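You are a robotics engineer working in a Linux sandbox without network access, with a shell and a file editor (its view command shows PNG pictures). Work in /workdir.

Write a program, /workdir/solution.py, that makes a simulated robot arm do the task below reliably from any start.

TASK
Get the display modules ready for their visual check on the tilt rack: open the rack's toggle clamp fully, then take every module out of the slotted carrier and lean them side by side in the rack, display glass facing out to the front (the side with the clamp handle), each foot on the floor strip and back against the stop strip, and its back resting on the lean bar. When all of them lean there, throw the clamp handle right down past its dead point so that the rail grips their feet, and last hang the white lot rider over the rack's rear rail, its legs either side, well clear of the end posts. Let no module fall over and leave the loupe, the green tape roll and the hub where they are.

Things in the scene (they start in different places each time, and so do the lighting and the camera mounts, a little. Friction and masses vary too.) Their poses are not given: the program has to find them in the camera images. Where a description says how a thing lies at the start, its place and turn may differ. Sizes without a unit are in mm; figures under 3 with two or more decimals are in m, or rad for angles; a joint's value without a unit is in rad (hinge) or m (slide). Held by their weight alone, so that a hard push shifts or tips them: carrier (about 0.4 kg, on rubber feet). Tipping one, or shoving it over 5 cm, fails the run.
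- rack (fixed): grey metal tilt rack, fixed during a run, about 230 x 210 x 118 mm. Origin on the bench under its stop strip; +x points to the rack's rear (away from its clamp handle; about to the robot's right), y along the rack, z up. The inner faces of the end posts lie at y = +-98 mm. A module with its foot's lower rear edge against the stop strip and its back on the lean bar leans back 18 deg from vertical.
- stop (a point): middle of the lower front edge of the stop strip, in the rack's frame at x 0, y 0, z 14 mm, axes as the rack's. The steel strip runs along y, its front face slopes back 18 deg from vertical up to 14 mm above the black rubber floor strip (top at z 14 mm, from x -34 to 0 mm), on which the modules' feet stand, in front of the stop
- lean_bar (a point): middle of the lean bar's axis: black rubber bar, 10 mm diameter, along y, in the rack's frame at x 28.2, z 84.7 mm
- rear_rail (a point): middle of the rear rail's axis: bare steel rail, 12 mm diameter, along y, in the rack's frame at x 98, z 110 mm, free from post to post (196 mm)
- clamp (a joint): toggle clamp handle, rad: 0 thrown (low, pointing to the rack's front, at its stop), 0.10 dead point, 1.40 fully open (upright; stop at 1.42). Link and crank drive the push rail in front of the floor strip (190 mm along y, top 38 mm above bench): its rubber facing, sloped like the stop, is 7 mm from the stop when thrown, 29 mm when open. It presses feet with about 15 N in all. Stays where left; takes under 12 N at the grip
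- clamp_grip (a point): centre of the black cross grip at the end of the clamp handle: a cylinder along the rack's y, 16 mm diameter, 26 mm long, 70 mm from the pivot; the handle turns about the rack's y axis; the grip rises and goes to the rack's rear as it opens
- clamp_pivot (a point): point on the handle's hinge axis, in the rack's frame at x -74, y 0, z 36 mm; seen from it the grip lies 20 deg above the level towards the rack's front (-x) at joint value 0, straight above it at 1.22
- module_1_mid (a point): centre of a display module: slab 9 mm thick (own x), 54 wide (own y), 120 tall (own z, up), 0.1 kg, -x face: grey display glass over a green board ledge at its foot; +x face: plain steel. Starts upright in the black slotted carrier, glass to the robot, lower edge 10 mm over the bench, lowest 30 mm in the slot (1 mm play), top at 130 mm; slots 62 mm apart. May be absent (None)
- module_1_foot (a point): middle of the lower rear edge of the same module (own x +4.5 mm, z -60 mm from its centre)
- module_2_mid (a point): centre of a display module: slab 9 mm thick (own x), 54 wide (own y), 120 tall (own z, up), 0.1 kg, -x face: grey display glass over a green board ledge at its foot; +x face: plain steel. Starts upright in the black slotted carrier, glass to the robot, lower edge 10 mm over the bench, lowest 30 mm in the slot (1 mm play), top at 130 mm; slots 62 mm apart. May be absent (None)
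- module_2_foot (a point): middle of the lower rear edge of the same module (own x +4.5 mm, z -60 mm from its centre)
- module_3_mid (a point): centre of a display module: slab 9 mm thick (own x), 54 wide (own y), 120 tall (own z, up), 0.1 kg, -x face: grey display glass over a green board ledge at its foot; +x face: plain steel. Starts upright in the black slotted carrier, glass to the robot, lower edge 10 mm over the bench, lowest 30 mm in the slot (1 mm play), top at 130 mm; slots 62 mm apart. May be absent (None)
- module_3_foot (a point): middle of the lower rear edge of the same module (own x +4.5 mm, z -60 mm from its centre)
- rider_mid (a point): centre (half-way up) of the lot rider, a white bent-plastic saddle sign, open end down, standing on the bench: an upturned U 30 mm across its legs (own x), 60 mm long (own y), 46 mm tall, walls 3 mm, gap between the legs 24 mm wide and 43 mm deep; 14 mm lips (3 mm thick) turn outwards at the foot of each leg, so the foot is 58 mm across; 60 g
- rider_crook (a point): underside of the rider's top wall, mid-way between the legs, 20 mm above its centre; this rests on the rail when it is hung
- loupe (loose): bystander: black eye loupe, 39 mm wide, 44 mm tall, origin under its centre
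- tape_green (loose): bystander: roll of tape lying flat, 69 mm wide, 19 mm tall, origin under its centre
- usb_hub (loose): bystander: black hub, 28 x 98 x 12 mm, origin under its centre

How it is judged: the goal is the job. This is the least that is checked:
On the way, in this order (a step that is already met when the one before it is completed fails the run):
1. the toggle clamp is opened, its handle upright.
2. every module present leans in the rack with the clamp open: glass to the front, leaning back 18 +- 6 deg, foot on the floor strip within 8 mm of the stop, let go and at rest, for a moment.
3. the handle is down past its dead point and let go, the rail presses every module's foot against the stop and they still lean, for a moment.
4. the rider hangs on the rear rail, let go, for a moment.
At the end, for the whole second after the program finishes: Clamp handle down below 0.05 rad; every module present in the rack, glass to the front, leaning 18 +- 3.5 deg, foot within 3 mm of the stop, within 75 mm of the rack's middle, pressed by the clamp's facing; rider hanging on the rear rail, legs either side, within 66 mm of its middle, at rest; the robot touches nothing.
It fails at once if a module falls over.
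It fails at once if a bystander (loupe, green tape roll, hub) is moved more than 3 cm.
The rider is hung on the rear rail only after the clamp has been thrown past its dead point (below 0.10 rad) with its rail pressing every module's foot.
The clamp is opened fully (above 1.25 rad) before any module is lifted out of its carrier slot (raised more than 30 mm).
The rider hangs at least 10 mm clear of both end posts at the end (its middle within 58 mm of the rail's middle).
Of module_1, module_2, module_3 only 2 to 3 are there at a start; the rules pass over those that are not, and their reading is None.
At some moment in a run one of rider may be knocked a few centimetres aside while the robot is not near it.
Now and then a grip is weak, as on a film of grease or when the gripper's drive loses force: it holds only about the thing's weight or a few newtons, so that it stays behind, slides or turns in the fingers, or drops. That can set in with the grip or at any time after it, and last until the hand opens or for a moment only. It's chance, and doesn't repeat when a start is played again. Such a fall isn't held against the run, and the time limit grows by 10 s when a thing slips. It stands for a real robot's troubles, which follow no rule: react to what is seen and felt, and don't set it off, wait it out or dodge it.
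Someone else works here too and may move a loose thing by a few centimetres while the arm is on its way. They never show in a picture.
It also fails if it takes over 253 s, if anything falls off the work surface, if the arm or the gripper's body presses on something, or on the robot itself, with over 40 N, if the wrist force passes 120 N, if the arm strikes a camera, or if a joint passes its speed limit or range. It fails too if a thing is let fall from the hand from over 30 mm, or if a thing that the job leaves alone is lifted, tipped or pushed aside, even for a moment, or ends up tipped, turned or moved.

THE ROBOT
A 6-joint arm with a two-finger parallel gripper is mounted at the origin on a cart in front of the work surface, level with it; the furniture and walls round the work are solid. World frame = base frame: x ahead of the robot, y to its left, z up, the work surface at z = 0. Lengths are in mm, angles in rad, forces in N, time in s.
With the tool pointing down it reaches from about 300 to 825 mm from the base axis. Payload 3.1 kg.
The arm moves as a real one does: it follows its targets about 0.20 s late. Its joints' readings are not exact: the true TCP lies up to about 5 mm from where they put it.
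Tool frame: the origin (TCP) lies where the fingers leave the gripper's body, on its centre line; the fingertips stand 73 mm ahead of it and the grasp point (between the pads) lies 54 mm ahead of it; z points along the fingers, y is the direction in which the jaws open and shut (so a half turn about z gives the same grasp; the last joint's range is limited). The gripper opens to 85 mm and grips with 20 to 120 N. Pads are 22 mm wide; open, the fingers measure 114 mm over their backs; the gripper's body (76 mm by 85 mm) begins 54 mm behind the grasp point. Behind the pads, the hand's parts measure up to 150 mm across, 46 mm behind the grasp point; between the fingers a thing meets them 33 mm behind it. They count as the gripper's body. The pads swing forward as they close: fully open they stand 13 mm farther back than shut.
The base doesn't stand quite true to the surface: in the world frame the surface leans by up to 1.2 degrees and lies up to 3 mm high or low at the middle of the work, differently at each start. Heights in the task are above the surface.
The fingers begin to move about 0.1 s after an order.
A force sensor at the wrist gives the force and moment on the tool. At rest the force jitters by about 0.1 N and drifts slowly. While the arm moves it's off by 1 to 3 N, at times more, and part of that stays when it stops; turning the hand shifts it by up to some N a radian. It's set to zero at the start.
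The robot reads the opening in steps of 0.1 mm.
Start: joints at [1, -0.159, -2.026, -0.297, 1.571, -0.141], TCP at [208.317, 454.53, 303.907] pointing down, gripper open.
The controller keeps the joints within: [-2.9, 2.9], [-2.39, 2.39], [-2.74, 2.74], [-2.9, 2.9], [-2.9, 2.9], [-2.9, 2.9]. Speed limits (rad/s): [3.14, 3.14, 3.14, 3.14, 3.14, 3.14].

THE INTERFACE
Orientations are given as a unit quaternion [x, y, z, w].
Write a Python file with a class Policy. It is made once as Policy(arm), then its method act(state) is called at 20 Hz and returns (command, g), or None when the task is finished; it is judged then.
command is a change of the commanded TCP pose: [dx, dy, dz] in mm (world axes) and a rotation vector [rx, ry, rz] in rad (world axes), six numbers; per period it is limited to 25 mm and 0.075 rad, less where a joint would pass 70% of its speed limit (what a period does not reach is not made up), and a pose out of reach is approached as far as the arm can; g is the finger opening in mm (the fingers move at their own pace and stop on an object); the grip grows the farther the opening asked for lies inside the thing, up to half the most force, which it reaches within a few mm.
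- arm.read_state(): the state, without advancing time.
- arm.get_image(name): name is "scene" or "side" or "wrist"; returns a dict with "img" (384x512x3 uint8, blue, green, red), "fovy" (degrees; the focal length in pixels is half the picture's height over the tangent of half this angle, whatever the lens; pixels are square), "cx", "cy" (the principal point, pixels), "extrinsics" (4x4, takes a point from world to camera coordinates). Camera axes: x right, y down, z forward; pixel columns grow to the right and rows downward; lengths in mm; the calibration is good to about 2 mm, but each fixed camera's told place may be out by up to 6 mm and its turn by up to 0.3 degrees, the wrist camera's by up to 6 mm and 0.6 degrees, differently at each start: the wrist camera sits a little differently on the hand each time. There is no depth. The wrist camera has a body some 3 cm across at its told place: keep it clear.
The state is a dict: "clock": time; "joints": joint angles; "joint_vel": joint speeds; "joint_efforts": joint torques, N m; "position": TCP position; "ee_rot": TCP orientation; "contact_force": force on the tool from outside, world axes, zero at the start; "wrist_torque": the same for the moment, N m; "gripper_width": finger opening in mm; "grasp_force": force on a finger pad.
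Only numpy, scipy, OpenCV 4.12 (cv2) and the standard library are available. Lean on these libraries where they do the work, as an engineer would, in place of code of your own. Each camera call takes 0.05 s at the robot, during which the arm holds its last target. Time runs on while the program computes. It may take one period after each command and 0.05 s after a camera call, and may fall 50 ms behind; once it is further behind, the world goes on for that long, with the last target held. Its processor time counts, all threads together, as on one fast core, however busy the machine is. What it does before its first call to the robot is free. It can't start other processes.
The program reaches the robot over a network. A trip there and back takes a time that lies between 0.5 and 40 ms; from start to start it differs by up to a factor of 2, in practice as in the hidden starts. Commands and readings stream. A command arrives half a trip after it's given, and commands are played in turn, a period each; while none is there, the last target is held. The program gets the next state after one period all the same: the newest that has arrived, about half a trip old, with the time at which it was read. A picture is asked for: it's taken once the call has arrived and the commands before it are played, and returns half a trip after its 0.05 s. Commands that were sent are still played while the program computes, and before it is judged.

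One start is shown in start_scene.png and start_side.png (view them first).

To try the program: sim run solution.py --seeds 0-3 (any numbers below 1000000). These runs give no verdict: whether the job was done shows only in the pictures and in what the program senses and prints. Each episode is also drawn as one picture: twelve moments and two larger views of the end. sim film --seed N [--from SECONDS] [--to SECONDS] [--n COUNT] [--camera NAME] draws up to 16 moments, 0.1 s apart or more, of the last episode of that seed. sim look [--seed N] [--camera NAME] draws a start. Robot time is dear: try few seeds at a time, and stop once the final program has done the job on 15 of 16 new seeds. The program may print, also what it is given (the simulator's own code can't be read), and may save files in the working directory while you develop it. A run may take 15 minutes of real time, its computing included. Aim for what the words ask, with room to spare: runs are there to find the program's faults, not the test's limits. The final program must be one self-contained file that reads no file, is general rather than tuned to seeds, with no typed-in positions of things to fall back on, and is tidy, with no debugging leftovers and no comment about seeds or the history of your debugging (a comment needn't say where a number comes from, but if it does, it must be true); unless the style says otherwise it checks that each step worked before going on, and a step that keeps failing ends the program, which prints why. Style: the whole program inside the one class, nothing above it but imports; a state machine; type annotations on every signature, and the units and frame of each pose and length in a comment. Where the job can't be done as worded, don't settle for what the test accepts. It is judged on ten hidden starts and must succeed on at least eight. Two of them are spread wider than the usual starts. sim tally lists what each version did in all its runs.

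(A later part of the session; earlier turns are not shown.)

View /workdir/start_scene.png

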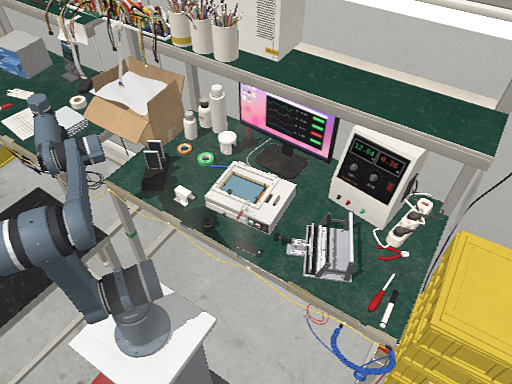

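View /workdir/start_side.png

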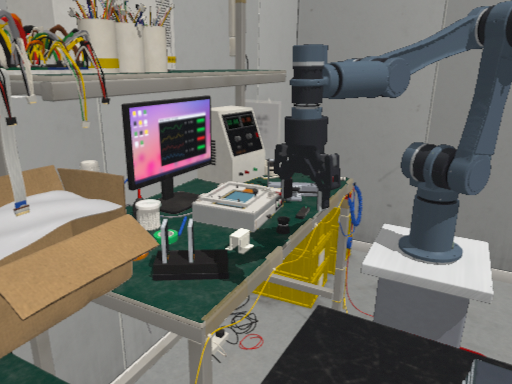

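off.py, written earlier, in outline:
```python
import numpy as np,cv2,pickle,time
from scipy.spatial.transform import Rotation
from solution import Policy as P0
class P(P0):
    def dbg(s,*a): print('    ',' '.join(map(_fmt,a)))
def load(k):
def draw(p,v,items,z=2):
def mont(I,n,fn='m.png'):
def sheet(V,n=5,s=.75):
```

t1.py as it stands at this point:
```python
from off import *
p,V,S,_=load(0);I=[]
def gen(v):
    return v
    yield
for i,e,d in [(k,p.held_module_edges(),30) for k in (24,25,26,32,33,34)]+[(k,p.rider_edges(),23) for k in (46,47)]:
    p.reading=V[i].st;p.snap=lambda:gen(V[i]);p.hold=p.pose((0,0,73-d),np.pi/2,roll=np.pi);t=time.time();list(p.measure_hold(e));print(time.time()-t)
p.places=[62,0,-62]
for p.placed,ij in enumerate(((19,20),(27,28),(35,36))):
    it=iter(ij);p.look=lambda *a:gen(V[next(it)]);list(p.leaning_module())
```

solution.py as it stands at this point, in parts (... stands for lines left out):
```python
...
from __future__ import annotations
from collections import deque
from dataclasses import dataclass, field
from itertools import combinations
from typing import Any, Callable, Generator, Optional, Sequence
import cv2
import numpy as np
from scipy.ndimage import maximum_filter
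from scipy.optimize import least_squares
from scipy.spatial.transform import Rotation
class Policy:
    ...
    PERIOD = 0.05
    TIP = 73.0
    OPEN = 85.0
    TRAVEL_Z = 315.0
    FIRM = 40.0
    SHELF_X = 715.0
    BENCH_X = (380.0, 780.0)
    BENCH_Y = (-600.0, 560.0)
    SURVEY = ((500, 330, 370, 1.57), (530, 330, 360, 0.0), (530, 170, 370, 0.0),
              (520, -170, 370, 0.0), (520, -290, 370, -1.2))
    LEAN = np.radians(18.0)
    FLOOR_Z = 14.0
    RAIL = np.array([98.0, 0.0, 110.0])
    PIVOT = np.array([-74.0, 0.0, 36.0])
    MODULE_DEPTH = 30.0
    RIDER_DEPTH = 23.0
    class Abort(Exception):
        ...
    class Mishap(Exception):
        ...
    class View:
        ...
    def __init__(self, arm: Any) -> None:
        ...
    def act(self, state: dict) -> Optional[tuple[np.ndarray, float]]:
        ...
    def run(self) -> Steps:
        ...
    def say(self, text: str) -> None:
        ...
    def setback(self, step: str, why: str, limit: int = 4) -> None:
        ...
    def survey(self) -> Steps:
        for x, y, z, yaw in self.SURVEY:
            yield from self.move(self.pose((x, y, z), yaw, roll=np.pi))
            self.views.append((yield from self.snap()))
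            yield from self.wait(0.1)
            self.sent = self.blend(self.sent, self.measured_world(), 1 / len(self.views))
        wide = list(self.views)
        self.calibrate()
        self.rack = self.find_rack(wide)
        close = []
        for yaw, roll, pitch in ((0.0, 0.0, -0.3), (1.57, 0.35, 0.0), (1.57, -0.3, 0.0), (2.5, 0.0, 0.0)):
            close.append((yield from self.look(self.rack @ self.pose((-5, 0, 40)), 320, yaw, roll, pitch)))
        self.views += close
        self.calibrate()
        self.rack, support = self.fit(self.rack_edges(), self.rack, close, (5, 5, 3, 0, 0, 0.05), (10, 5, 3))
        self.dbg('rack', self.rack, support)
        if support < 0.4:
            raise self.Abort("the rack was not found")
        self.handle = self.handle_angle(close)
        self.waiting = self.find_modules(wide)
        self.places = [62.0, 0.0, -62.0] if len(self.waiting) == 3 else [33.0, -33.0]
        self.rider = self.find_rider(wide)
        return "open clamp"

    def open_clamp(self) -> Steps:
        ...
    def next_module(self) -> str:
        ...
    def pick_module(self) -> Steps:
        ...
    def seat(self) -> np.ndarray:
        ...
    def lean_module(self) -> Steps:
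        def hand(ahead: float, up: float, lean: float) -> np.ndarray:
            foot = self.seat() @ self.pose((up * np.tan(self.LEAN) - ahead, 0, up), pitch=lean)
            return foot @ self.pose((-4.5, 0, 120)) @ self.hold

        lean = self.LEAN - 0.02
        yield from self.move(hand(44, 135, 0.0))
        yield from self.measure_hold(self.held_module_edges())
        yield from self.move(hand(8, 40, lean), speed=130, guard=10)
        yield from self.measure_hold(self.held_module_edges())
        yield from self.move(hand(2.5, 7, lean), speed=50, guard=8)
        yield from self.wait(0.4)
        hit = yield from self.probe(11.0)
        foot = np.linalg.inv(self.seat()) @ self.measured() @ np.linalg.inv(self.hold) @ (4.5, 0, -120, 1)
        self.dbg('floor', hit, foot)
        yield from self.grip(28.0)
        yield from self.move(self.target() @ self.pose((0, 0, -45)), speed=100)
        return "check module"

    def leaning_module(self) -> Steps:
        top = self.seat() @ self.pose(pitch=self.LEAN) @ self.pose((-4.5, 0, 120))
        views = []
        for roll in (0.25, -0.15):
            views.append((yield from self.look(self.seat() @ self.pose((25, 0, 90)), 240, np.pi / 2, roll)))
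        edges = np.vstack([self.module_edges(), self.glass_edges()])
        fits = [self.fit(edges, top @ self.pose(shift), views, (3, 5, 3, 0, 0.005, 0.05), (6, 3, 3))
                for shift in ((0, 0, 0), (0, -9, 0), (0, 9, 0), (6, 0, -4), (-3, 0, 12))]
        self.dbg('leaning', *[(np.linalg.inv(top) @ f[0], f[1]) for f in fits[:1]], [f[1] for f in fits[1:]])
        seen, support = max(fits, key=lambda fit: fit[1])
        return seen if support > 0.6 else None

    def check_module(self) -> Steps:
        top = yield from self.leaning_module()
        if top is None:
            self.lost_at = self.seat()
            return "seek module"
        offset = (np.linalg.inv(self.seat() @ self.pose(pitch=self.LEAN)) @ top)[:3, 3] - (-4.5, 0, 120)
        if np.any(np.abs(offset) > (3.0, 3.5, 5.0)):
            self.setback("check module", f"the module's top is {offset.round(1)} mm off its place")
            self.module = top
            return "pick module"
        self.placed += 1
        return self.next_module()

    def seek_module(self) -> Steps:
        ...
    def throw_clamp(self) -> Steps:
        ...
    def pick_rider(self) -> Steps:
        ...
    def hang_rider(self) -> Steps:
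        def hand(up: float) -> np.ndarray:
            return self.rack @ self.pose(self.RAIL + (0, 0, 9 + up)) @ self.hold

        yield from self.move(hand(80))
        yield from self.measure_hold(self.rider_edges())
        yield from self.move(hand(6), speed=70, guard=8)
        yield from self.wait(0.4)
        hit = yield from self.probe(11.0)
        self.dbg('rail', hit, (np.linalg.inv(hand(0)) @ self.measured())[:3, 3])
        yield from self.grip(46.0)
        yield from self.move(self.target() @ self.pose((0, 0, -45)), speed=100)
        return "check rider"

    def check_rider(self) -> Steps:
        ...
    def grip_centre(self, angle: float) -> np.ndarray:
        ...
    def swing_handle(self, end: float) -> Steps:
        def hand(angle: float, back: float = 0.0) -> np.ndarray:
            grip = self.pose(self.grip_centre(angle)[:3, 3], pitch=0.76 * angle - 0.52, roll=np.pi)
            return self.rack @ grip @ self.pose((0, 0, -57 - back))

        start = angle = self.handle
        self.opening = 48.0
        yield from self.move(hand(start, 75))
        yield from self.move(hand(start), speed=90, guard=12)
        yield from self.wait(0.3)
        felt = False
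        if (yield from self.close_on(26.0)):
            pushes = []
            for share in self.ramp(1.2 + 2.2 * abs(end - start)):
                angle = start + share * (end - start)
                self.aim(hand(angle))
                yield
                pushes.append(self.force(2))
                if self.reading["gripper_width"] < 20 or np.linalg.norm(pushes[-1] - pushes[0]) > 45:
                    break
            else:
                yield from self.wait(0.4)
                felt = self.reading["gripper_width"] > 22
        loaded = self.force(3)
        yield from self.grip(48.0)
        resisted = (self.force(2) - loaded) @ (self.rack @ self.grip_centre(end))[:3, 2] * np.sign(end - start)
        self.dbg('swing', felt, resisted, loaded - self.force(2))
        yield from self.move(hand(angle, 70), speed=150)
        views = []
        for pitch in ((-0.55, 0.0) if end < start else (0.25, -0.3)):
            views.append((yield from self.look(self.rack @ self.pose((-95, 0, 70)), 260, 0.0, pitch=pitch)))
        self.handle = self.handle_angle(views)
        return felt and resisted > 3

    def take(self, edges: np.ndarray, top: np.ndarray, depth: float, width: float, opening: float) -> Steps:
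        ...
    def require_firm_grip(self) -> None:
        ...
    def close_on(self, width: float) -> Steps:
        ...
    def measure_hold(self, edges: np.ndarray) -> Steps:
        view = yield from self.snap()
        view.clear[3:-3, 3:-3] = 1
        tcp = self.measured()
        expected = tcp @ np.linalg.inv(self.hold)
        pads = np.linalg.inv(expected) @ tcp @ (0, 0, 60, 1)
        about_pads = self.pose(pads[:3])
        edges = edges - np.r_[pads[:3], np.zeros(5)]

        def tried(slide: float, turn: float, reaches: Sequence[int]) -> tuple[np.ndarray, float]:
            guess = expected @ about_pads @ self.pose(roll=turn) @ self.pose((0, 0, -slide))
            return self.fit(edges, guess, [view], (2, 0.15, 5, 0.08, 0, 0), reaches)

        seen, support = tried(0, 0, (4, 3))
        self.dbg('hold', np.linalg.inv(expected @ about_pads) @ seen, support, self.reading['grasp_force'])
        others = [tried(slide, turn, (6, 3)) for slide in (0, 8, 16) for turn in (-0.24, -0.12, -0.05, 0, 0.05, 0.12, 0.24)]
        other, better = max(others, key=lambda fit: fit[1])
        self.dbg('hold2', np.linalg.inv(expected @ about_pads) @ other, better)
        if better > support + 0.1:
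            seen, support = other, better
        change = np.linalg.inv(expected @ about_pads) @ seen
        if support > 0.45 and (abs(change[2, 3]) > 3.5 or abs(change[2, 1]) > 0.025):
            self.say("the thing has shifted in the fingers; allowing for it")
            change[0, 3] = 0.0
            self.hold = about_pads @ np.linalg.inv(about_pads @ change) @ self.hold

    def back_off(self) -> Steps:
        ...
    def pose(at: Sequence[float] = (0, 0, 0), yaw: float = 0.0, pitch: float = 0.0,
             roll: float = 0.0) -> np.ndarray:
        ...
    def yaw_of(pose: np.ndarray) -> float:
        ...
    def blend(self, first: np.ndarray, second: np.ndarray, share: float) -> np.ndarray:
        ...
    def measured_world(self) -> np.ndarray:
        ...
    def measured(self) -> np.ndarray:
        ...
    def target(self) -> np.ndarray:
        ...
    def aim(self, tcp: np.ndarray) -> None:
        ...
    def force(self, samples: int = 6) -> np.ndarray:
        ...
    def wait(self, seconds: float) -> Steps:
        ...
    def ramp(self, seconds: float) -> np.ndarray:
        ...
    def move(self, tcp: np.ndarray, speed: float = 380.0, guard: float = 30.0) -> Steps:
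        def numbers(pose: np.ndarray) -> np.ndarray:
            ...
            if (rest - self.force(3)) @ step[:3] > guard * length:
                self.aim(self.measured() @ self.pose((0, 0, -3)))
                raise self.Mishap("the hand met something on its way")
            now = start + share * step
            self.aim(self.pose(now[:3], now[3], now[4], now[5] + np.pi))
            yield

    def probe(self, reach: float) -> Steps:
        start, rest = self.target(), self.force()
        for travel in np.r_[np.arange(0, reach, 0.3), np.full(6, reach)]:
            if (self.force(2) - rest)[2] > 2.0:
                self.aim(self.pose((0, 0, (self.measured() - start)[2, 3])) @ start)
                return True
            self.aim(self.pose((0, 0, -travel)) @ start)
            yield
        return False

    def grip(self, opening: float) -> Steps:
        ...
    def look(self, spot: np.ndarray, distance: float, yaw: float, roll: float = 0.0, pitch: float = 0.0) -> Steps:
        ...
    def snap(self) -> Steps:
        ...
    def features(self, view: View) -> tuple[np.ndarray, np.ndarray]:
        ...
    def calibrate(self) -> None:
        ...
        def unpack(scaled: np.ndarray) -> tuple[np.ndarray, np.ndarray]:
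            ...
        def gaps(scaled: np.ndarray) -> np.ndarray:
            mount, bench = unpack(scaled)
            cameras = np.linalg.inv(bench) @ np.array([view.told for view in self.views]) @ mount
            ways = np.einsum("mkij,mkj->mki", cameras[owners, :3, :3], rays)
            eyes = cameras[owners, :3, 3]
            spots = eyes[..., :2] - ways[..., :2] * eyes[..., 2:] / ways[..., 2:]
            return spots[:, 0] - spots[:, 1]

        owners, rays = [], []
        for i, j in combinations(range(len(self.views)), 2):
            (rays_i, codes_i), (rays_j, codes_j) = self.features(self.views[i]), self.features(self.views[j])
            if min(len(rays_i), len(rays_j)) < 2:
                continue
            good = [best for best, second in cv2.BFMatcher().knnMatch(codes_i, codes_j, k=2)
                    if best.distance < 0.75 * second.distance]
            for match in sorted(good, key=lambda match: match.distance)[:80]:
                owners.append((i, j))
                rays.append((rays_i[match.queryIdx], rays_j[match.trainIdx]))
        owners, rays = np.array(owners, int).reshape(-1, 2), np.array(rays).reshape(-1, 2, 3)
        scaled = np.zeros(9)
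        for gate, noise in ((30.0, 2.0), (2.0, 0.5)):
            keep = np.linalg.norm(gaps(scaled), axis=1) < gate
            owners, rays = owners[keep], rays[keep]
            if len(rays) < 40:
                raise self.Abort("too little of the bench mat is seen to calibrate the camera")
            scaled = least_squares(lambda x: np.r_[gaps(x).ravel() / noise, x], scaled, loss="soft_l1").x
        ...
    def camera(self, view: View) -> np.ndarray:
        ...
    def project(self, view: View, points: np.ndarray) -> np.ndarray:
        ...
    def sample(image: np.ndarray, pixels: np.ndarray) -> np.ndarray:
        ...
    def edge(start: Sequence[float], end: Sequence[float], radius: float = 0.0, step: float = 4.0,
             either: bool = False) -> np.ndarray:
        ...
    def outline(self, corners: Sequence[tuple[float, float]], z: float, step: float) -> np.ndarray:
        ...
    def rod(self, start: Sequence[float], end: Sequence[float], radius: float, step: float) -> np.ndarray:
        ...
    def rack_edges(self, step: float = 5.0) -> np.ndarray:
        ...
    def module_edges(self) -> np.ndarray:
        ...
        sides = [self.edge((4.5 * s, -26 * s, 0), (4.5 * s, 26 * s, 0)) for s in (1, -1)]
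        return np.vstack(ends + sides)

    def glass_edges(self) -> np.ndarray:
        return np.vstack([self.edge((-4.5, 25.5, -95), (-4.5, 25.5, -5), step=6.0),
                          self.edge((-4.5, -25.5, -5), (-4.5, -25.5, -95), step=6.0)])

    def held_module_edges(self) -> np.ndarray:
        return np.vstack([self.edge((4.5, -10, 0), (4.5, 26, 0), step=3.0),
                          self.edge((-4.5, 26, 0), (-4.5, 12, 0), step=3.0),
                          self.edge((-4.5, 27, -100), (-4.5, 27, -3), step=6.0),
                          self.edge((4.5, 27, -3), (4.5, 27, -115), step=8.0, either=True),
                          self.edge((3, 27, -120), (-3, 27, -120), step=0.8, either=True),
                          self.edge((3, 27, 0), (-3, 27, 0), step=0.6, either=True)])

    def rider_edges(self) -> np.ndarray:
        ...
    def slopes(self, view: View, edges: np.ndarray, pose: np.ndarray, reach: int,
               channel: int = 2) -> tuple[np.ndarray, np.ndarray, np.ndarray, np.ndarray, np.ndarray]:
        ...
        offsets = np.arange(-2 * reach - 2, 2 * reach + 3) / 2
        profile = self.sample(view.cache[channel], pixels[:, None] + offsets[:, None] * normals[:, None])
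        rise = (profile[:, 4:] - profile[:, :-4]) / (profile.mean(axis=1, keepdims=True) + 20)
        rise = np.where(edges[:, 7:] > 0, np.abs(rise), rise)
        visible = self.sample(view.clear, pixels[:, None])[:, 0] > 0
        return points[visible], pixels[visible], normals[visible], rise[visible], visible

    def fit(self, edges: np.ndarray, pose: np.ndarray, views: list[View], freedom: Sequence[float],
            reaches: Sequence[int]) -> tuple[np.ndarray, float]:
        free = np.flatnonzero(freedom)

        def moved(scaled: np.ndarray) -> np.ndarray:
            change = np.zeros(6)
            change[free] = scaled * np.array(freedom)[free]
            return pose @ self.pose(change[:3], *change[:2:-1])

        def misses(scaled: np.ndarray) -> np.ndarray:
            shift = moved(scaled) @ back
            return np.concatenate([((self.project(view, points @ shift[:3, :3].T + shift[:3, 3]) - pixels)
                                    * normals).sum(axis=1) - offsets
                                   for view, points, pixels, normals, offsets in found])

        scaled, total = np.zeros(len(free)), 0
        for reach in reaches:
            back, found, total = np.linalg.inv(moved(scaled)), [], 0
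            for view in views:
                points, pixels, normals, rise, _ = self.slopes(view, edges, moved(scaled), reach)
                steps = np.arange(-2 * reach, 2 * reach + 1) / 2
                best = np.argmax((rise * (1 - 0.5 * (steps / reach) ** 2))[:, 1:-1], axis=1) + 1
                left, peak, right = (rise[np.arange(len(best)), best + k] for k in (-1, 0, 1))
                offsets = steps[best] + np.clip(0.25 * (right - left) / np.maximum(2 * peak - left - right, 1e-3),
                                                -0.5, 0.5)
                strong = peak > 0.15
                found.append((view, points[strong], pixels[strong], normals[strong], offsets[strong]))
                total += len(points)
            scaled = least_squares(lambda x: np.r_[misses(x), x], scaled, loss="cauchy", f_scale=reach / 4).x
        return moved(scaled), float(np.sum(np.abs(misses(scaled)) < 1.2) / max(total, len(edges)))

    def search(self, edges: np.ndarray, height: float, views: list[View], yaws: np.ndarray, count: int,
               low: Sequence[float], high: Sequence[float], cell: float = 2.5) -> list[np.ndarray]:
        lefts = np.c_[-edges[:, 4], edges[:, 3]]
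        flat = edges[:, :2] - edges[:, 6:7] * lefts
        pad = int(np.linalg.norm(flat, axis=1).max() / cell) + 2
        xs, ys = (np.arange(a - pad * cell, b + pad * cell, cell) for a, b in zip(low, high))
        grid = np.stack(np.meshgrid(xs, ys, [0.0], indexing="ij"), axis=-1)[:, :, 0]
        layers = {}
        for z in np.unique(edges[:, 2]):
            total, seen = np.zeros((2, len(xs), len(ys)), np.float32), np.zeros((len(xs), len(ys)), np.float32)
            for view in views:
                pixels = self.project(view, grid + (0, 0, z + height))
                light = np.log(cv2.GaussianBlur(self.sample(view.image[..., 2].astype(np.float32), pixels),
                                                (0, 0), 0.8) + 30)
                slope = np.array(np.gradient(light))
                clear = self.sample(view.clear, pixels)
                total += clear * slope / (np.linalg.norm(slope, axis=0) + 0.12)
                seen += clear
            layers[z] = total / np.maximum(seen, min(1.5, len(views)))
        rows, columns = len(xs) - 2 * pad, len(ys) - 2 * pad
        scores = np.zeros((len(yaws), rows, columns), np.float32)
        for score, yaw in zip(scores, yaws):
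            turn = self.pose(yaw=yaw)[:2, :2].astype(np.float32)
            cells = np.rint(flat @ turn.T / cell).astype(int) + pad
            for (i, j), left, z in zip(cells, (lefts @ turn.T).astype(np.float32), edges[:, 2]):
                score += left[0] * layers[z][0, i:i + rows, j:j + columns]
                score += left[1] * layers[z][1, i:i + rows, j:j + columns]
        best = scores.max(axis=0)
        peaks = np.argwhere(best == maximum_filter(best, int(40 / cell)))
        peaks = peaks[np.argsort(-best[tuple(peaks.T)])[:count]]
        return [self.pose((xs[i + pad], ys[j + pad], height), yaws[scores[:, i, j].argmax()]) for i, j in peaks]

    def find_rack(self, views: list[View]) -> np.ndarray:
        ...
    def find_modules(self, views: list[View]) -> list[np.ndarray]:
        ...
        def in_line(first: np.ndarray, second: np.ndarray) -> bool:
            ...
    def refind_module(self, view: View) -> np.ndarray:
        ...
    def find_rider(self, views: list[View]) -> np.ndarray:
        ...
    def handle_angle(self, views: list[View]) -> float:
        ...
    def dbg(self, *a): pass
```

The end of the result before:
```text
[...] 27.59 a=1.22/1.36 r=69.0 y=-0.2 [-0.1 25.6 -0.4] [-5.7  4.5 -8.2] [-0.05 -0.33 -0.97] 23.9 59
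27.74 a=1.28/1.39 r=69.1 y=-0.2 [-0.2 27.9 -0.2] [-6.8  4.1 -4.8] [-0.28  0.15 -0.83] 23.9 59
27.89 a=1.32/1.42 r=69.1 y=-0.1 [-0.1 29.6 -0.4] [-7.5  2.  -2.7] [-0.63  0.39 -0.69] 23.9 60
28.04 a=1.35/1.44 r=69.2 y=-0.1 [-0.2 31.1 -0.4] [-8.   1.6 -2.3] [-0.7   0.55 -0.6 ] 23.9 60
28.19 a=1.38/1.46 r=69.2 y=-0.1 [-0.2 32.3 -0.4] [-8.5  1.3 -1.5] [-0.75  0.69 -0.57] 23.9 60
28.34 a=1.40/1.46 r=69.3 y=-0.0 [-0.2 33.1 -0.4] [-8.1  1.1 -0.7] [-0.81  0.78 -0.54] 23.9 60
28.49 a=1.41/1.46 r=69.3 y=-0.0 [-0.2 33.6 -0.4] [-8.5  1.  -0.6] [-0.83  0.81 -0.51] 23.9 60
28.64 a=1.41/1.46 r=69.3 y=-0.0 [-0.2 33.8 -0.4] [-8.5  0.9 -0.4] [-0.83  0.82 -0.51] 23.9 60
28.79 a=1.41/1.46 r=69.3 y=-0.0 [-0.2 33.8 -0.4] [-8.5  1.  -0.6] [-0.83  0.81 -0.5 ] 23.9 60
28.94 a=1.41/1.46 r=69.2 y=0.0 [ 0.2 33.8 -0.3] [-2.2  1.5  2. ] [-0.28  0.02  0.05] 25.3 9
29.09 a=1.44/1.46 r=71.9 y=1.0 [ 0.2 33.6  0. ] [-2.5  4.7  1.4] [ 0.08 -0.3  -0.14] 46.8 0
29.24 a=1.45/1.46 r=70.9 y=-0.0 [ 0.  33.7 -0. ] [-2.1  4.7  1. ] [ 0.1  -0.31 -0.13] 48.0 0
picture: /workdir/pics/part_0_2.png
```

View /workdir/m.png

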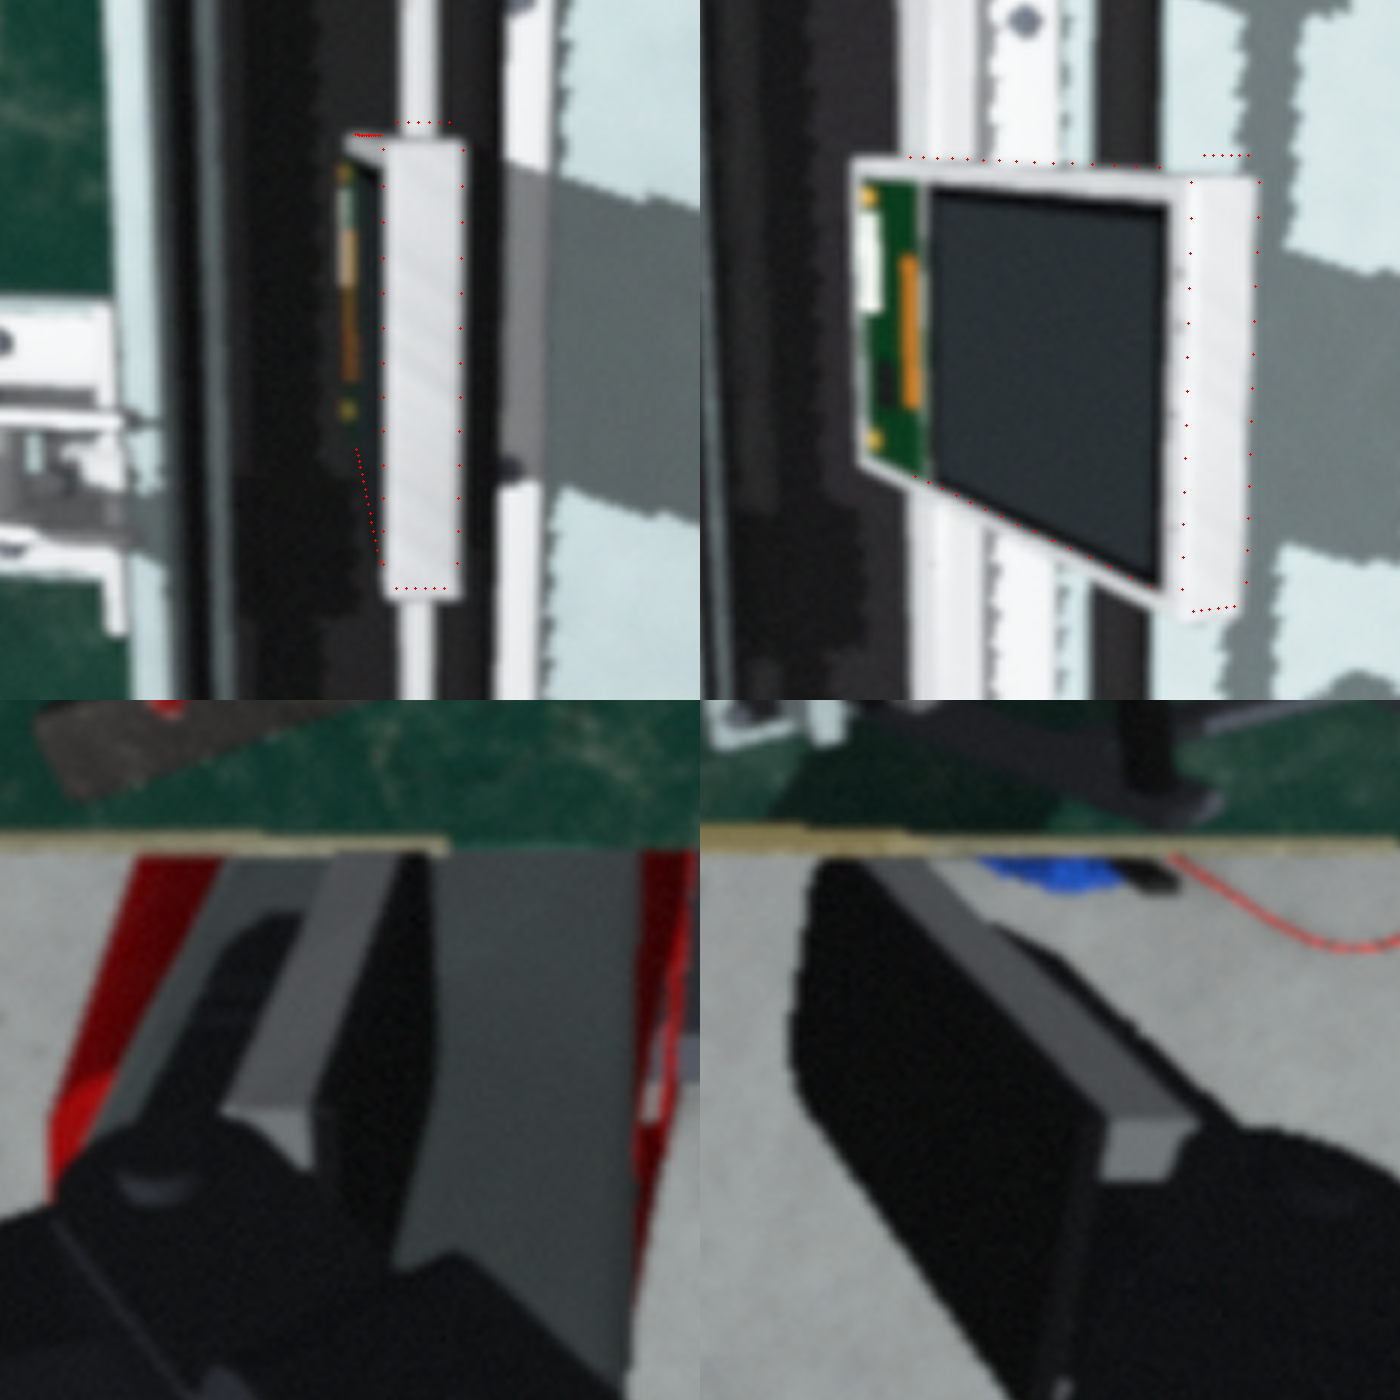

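```bash
cd /workdir; cat > t2.py <<'E'
from off import *
I=[]
for k in range(5):
    p,V,S,_=load(k)
    def pad(s,y): return p.edge((11,s*y,26),(11,s*y,56),step=1.5)
    fl=np.array([1,1,1,-1,-1,-1,1,1])
    e=np.vstack([pad(1,43),pad(-1,43)*fl]);
    out=[]
    for v in V[1:9]:
        v.clear[:]=1;p.reading=v.st;T=p.measured()
        r=[p.fit(ee,T,[v],(3,3,0,0,0,0),(8,4,2)) for ee in (e,e*fl)]
        F,s=max(r,key=lambda a:a[1]);out.append(np.r_[(np.linalg.inv(T)@F)[:2,3],r[0][1],r[1][1]])
    print(k,p.mount[:3,3],np.median(out,0),np.std(out,0))
    I.append(draw(p,v,[(e,F)],3)[650:1000,450:1500])
mont(I,2)
E
python3 t2.py
```

View /workdir/m.png

```text
0 [ 3.71 -1.57  2.07] [ 1.15 -0.51  0.6   0.95] [0.22 0.13 0.2  0.01]
1 [-1.81  5.51  0.36] [ 0.82 -0.62  0.5   0.93] [0.19 0.17 0.1  0.01]
2 [-1.41  0.18  4.2 ] [ 1.43 -0.97  0.51  0.95] [0.18 0.17 0.1  0.01]
3 [-1.38 -4.08 -0.53] [ 1.67 -1.07  0.49  0.94] [0.2  0.18 0.1  0.02]
4 [-0.64  3.24 -2.78] [ 1.3  -0.94  0.54  0.93] [0.25 0.13 0.18 0.01]
```

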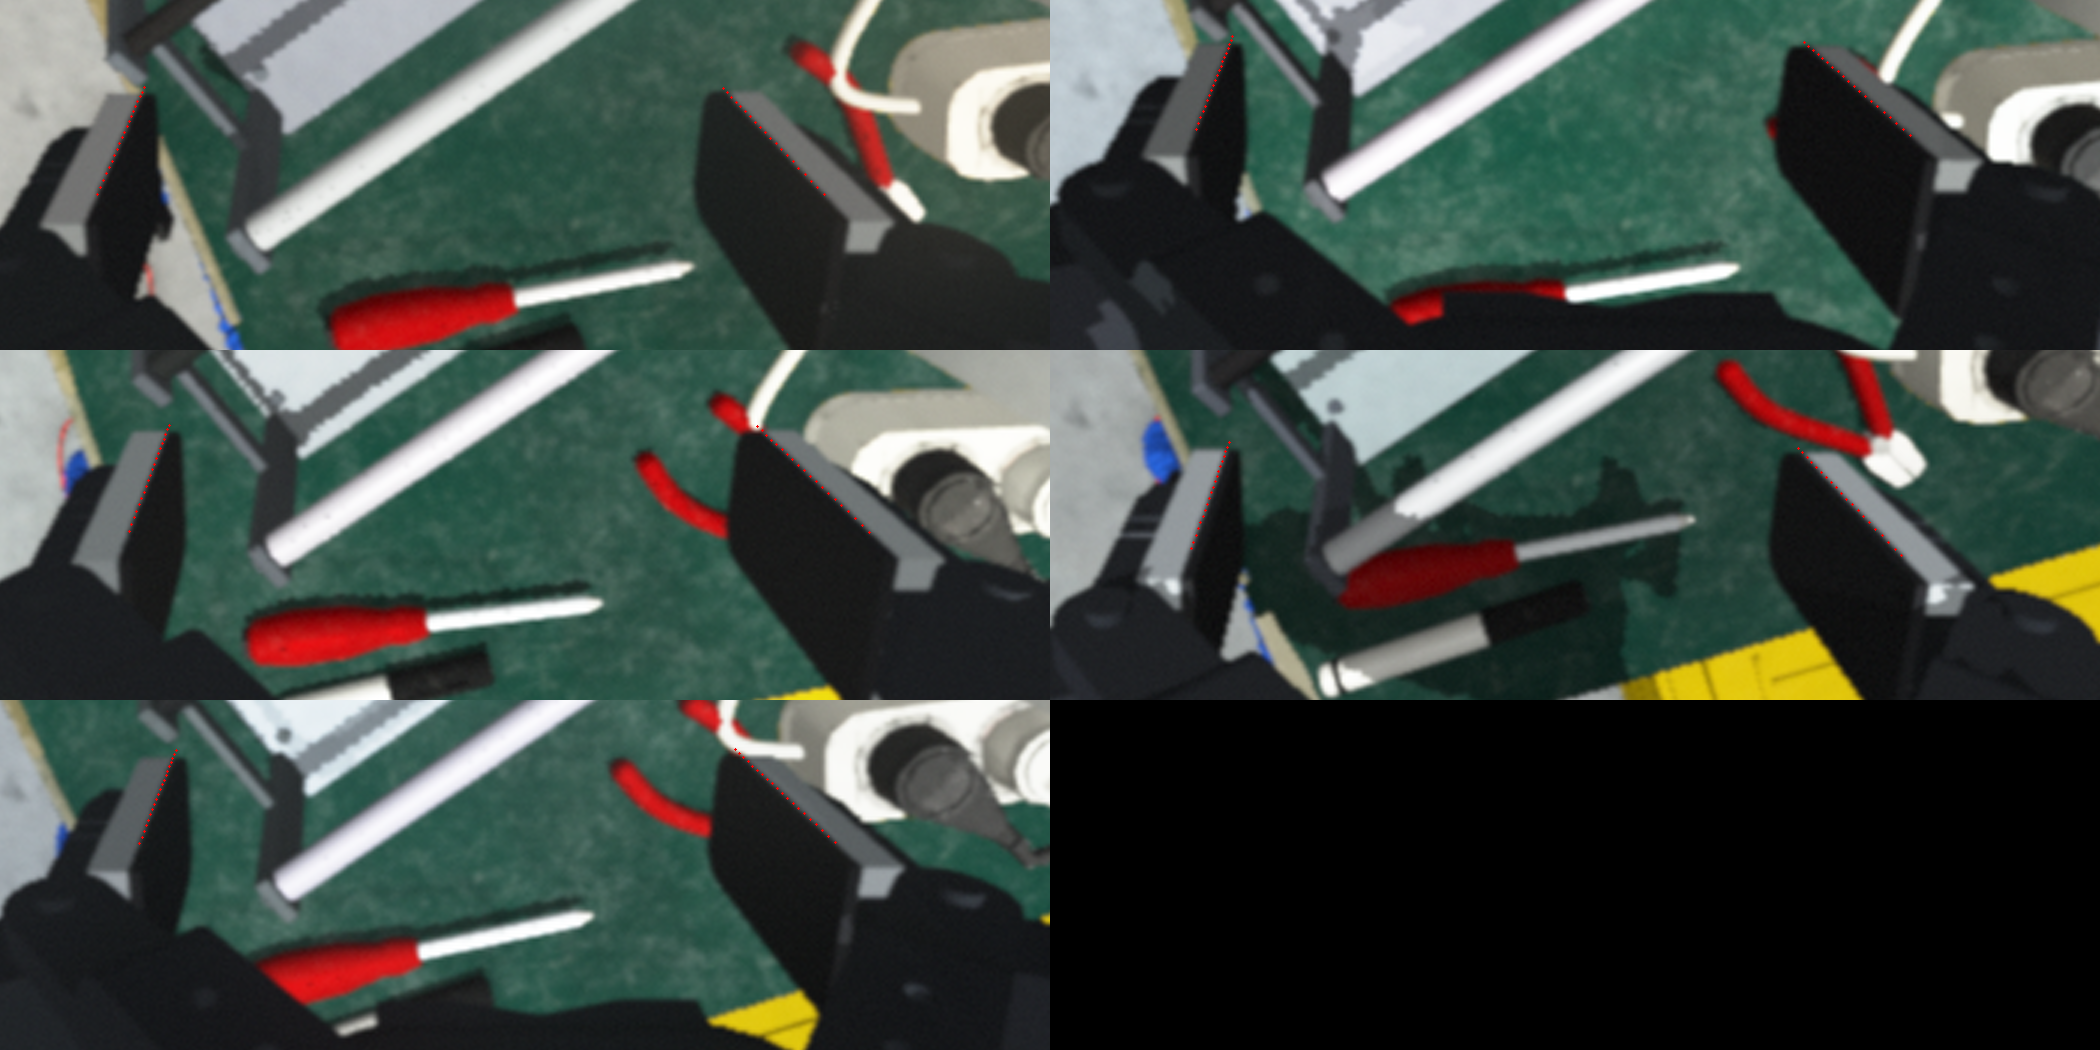

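```bash
cd /workdir; python3 - <<'E'
s=open('solution.py').read()
def rep(a,b):
    global s
    assert a in s,a
    s=s.replace(a,b)
def between(a,b,t):
    global s
    i=s.index(a);j=s.index(b,i);s=s[:i]+t+s[j:]
between("        return np.vstack([self.edge((-4.5, 25.5","    def held_module_edges",'''        corners = ((24.5, -92), (24.5, -5), (-24.5, -5), (-24.5, -92))
        return np.vstack([self.edge((-4.5, *a), (-4.5, *b)) for a, b in zip(corners, corners[1:])])

''')
rep("                          self.edge((4.5, 27, -3), (4.5, 27, -115), step=8.0, either=True),\n","")
between("        edges = np.vstack([self.module_edges(), self.glass_edges()])","    def check_module",'''        fits = []
        for shift in ((0, 0, 0), (0, -9, 0), (0, 9, 0), (6, 0, -4), (-3, 0, 12)):
            seen, support = self.fit(self.module_edges(), top @ self.pose(shift), views, (3, 5, 3, 0, 0, 0.05), (6, 3, 3))
            glass = self.fit(self.glass_edges(), seen, views[1:], (0.5, 1, 0, 0.01, 0.01, 0), (3, 3))[1]
            fits.append((seen, (support + glass) / 2))
            self.dbg('leaning', np.linalg.inv(top) @ seen, support, glass)
            if fits[-1][1] > 0.75:
                break
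        seen, support = max(fits, key=lambda fit: fit[1])
        return seen if support > 0.55 else None

''')
rep("(3.0, 3.5, 5.0)","(3.0, 4.5, 5.0)")
rep('''        yield from self.move(hand(2.5, 7, lean), speed=50, guard=8)
        yield from self.wait(0.4)
        hit = yield from self.probe(11.0)''','''        yield from self.move(hand(1.5, 7, lean), speed=50, guard=8)
        yield from self.wait(0.4)
        slid = max(0.0, self.hold[2, 3] - self.TIP + self.MODULE_DEPTH)
        hit = yield from self.probe((hand(0.3, 0, lean) - hand(1.5, 7, lean))[:3, 3], 12.0 + slid)''')
rep("hit = yield from self.probe(11.0)","hit = yield from self.probe(np.array([0.0, 0.0, -1.0]), 12.0)")
between("    def probe(","    def grip(",'''    def probe(self, way: np.ndarray, reach: float) -> Steps:
        start, rest, way = self.target(), self.force(), way / np.linalg.norm(way)
        for travel in np.r_[np.arange(0, reach, 0.3), np.full(6, reach)]:
            if (self.force(2) - rest)[2] > 2.0:
                self.aim(self.pose(way * ((self.measured() - start)[:3, 3] @ way)) @ start)
                return True
            self.aim(self.pose(way * travel) @ start)
            yield
        return False

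''')
rep("abs(change[2, 3]) > 3.5","abs(change[2, 3]) > 5")
between("        felt = False\n","        loaded = self.force(3)",'''        free, give, felt = self.force(), np.zeros(3), False
        yield from self.grip(23.0)
        self.dbg('handle grip', self.reading["gripper_width"], self.reading["grasp_force"], self.force(2) - free)
        for share in np.r_[np.zeros(4), self.ramp(1.2 + 2.2 * abs(end - start)), np.ones(8)]:
            angle = start + share * (end - start)
            axes = (self.rack @ self.grip_centre(angle))[:3, :3]
            push = (self.force(2) - free) @ axes
            give[:2] = np.clip(give[:2] + 0.006 * (push - np.clip(push, -3, 3))[:2], -6, 6)
            self.aim(self.pose(axes @ give) @ hand(angle))
            yield
            self.peak = np.maximum(getattr(self, 'peak', 0), abs(push))
            if self.reading["gripper_width"] < 23.3 or np.linalg.norm(push) > 50:
                break
        else:
            felt = True
        self.dbg('give', give, self.peak, angle, self.reading["gripper_width"], self.reading["grasp_force"]); self.peak = 0
''')
rep('''scaled = least_squares(lambda x: np.r_[gaps(x).ravel() / noise, x], scaled, loss="soft_l1").x''','''scaled = least_squares(lambda x: np.r_[np.arcsinh(gaps(x).ravel() / noise), 3 * x], scaled).x''')
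open('solution.py','w').write(s)
E
cat > t1.py <<'E'
from off import *
def gen(v):
    return v
    yield
for k,hs,ls,pl in ((0,(24,25,26,32,33,34),((19,20),(27,28),(35,36)),[62,0,-62]),(1,(-8,-7),((-6,-5),),[62]),(2,(-8,-7),((-6,-5),),[62]),(3,(-8,-7),((-6,-5),),[33]),(4,(-8,-7),((-6,-5),),[62])):
  p,V,S,_=load(k);print(k)
  p.views=V[:5];p.calibrate();p.views=V[:9];p.calibrate()
  p,V,S,_=load(k)
  for i in hs:
    p.reading=V[i].st;p.snap=lambda:gen(V[i]);p.hold=p.pose((0,0,43),np.pi/2,roll=np.pi);list(p.measure_hold(p.held_module_edges()))
  p.places=pl
  for p.placed,ij in enumerate(ls):
    it=iter(ij);p.look=lambda *a:gen(V[next(it)]);list(p.leaning_module())
E
python3 t1.py
```

```text
0
     calib [ 3.6   -0.055  0.283 -0.     0.004  0.004 11.627  0.023 -0.001] 352 0.23
     calib [ 3.693 -1.63   1.758 -0.001  0.003  0.002 11.612  0.027  0.001] 1159 0.34
     hold <[-1.  -0.   0.4] [ 0.   0.  -0.3]> 0.75 61.01
     hold2 <[-1.   0.   0.5] [-0.   0.  -0.3]> 0.75
     hold <[-0.9 -0.  -0.1] [ 0.   0.  -0.4]> 0.86 60.99
     hold2 <[-0.9 -0.  -0.3] [ 0.   0.  -0.3]> 0.88
     hold <[-1. -0. -0.] [ 0.   0.  -0.3]> 0.75 61.01
     hold2 <[-1.  -0.  -0.2] [-0.   0.  -0.3]> 0.75
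     hold <[-1.  -0.   0.2] [-0.   0.   0.1]> 0.75 60.76
     hold2 <[-1.   0.   0.3] [-0.   0.   0.1]> 0.75
     hold <[-0.7  0.  -1.4] [ 0.   0.  -0.3]> 0.88 60.76
     hold2 <[-0.7 -0.1 -1.4] [ 0.   0.  -0.4]> 0.88
     hold <[-0.9 -0.  -0.4] [-0.  0. -0.]> 0.75 60.77
     hold2 <[-0.9 -0.  -0.3] [-0.  0. -0.]> 0.75
     leaning <[-2.7  2.   4.2] [0.2 0.  0. ]> 0.49 0.27
     leaning <[-2.7 -9.   4.3] [0.1 0.  0. ]> 0.34 0.27
     leaning <[-2.8 11.3  4.3] [0.2 0.  0. ]> 0.39 0.32
     leaning <[  4.3   2.4 -11.1] [0. 0. 0.]> 0.45 0.25
     leaning <[-2.7  2.   4.5] [0.1 0.  0. ]> 0.49 0.25
     leaning <[ 2.1  0.2 -1.4] [0.1 0.  0. ]> 0.66 0.96
     leaning <[ 2.3  0.7 -1.7] [-0.1  0.   0. ]> 0.80 0.98
1
     calib [-1.856  5.198  0.331 -0.008  0.003 -0.001  0.733  0.008  0.017] 323 0.21
     calib [-1.826  5.502  0.428 -0.009  0.002 -0.     0.746  0.009  0.019] 1155 0.30
     hold <[-1.   0.1 -5. ] [-0.   0.  -0.1]> 0.75 60.84
     hold2 <[-2.7  2.3  2.6] [-0.   0.  -0.6]> 0.86
     hold <[-0.9  0.1 -1.8] [-0.   0.  -0.3]> 0.82 60.84
     hold2 <[-0.8 -0.  -1.8] [-0.   0.  -0.3]> 0.86
     leaning <[-0.   0.4 -1.7] [-0.  0.  0.]> 0.62 0.95
2
     calib [-0.66   2.162 -0.614 -0.002  0.006  0.002 -6.313 -0.012  0.005] 327 0.22
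     calib [ -1.364   0.188   4.144  -0.003   0.007   0.001 -11.425  -0.011   0.007] 1119 0.34
     hold <[-2.1 -0.   2. ] [-0.   0.   0.7]> 0.55 60.57
     hold2 <[-2.1  0.2  1.9] [-0.   0.  -0.6]> 0.57
     hold <[-1.7  0.   0.7] [ 0.   0.  -0.7]> 0.92 60.56
     hold2 <[-1.7  0.   0.7] [ 0.   0.  -0.7]> 0.94
     leaning <[ 0.1 -0.4 -5.9] [0.1 0.  0. ]> 0.58 1.00
3
     calib [-0.769 -2.106 -1.88  -0.009 -0.001  0.001  0.963  0.004  0.014] 360 0.22
     calib [-1.378 -3.97  -0.529 -0.009 -0.    -0.002 -0.293  0.005  0.015] 1382 0.31
     hold <[-1.9 -0.  -0.1] [-0.   0.  -0.8]> 0.96 60.51
     hold2 <[-1.9 -0.  -0.2] [-0.   0.  -0.8]> 0.98
     hold <[-1.9 -0.   0.7] [-0.   0.  -0.9]> 0.98 60.49
     hold2 <[-1.9  0.   0.8] [-0.   0.  -0.8]> 0.96
     leaning <[ 0.2 -2.  -1.4] [-0.  0. -0.]> 0.64 1.00
4
     calib [-0.027  2.445 -0.008  0.002  0.002  0.002  8.478  0.02  -0.004] 319 0.21
     calib [-0.608  3.202 -2.779  0.002  0.003  0.002 10.456  0.019 -0.003] 1088 0.33
     hold <[-1.6 -0.   0.6] [-0.   0.  -0.4]> 0.86 61.27
     hold2 <[-1.6  0.   0.7] [-0.   0.  -0.5]> 0.86
     hold <[-1.7 -0.   1.2] [ 0.   0.  -0.5]> 0.92 61.28
     hold2 <[-1.7 -0.   1.2] [ 0.   0.  -0.5]> 0.94
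     leaning <[ 0.6  2.3 -1.9] [-0.2  0.  -0. ]> 0.59 0.82
     leaning <[ 0.6 -9.  -2.2] [-0.  0. -0.]> 0.45 0.21
     leaning <[ 0.6 10.2 -2. ] [-0.4  0.  -0. ]> 0.47 0.29
     leaning <[ 0.6 -0.8 -2.2] [-0.2  0.  -0. ]> 0.63 0.96
```

```bash
cd /workdir; cat > ed.py <<'E'
s=open('solution.py').read()
def rep(a,b):
    global s
    assert a in s,a
    s=s.replace(a,b)
def between(a,b,t):
    global s
    i=s.index(a);j=s.index(b,i);s=s[:i]+t+s[j:]
def save(): open('solution.py','w').write(s)
E
python3 - <<'E'
from ed import *
between("        fits = []\n        for shift","    def check_module",'''        edges = [self.module_edges(), self.glass_edges()]
        fits = [self.fit(edges, top @ self.pose(shift), views, (3, 5, 3, 0.003, 0, 0.05), (6, 3, 3))
                for shift in ((0, 0, 0), (0, -9, 0), (0, 9, 0), (6, 0, -4), (-3, 0, 12))]
        seen, support = max(fits, key=lambda fit: fit[1])
        self.dbg('leaning', np.linalg.inv(top) @ seen, [f[1] for f in fits])
        return seen if support > 0.6 else None

''')
rep('''            for view in views:
                points, pixels, normals, rise, _ = self.slopes(view, edges, moved''','''            for view, model in zip(views, models):
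                points, pixels, normals, rise, _ = self.slopes(view, model, moved''')
rep("        free = np.flatnonzero(freedom)\n","        free = np.flatnonzero(freedom)\n        models = edges if isinstance(edges, list) else [edges] * len(views)\n")
rep("max(total, len(edges))","max(total, len(models[0]))")
rep("def fit(self, edges: np.ndarray,","def fit(self, edges: np.ndarray | list[np.ndarray],")
rep("[62.0, 0.0, -62.0]","[61.5, 0.0, -61.5]")
save()
E
python3 t1.py | grep leaning
```

```text
     leaning <[-3.   3.  10.1] [ 0.1 -0.  -0. ]> (0.33 0.30 0.34 0.33 0.35)
     leaning <[ 2.1  0.  -0.7] [-0.   0.  -0.6]> (0.95 0.76 0.97 0.87 0.86)
     leaning <[ 2.3  0.5 -1.1] [ 0.   0.  -0.8]> (0.99 0.35 0.37 0.89 0.89)
     leaning <[-0.5 -0.1  4. ] [ 0.   0.  -0.1]> (0.83 0.31 0.41 0.74 0.83)
     leaning <[-0.2 -1.9 -0.2] [ 0.7  0.  -0. ]> (0.90 0.94 0.39 0.67 0.94)
     leaning <[ 0.3 -2.1 -1. ] [ 0.8  0.  -0. ]> (0.93 0.95 0.30 0.93 0.93)
     leaning <[ 0.6 -1.3 -0.8] [ 0.5  0.  -0.1]> (0.91 0.90 0.39 0.86 0.87)
```

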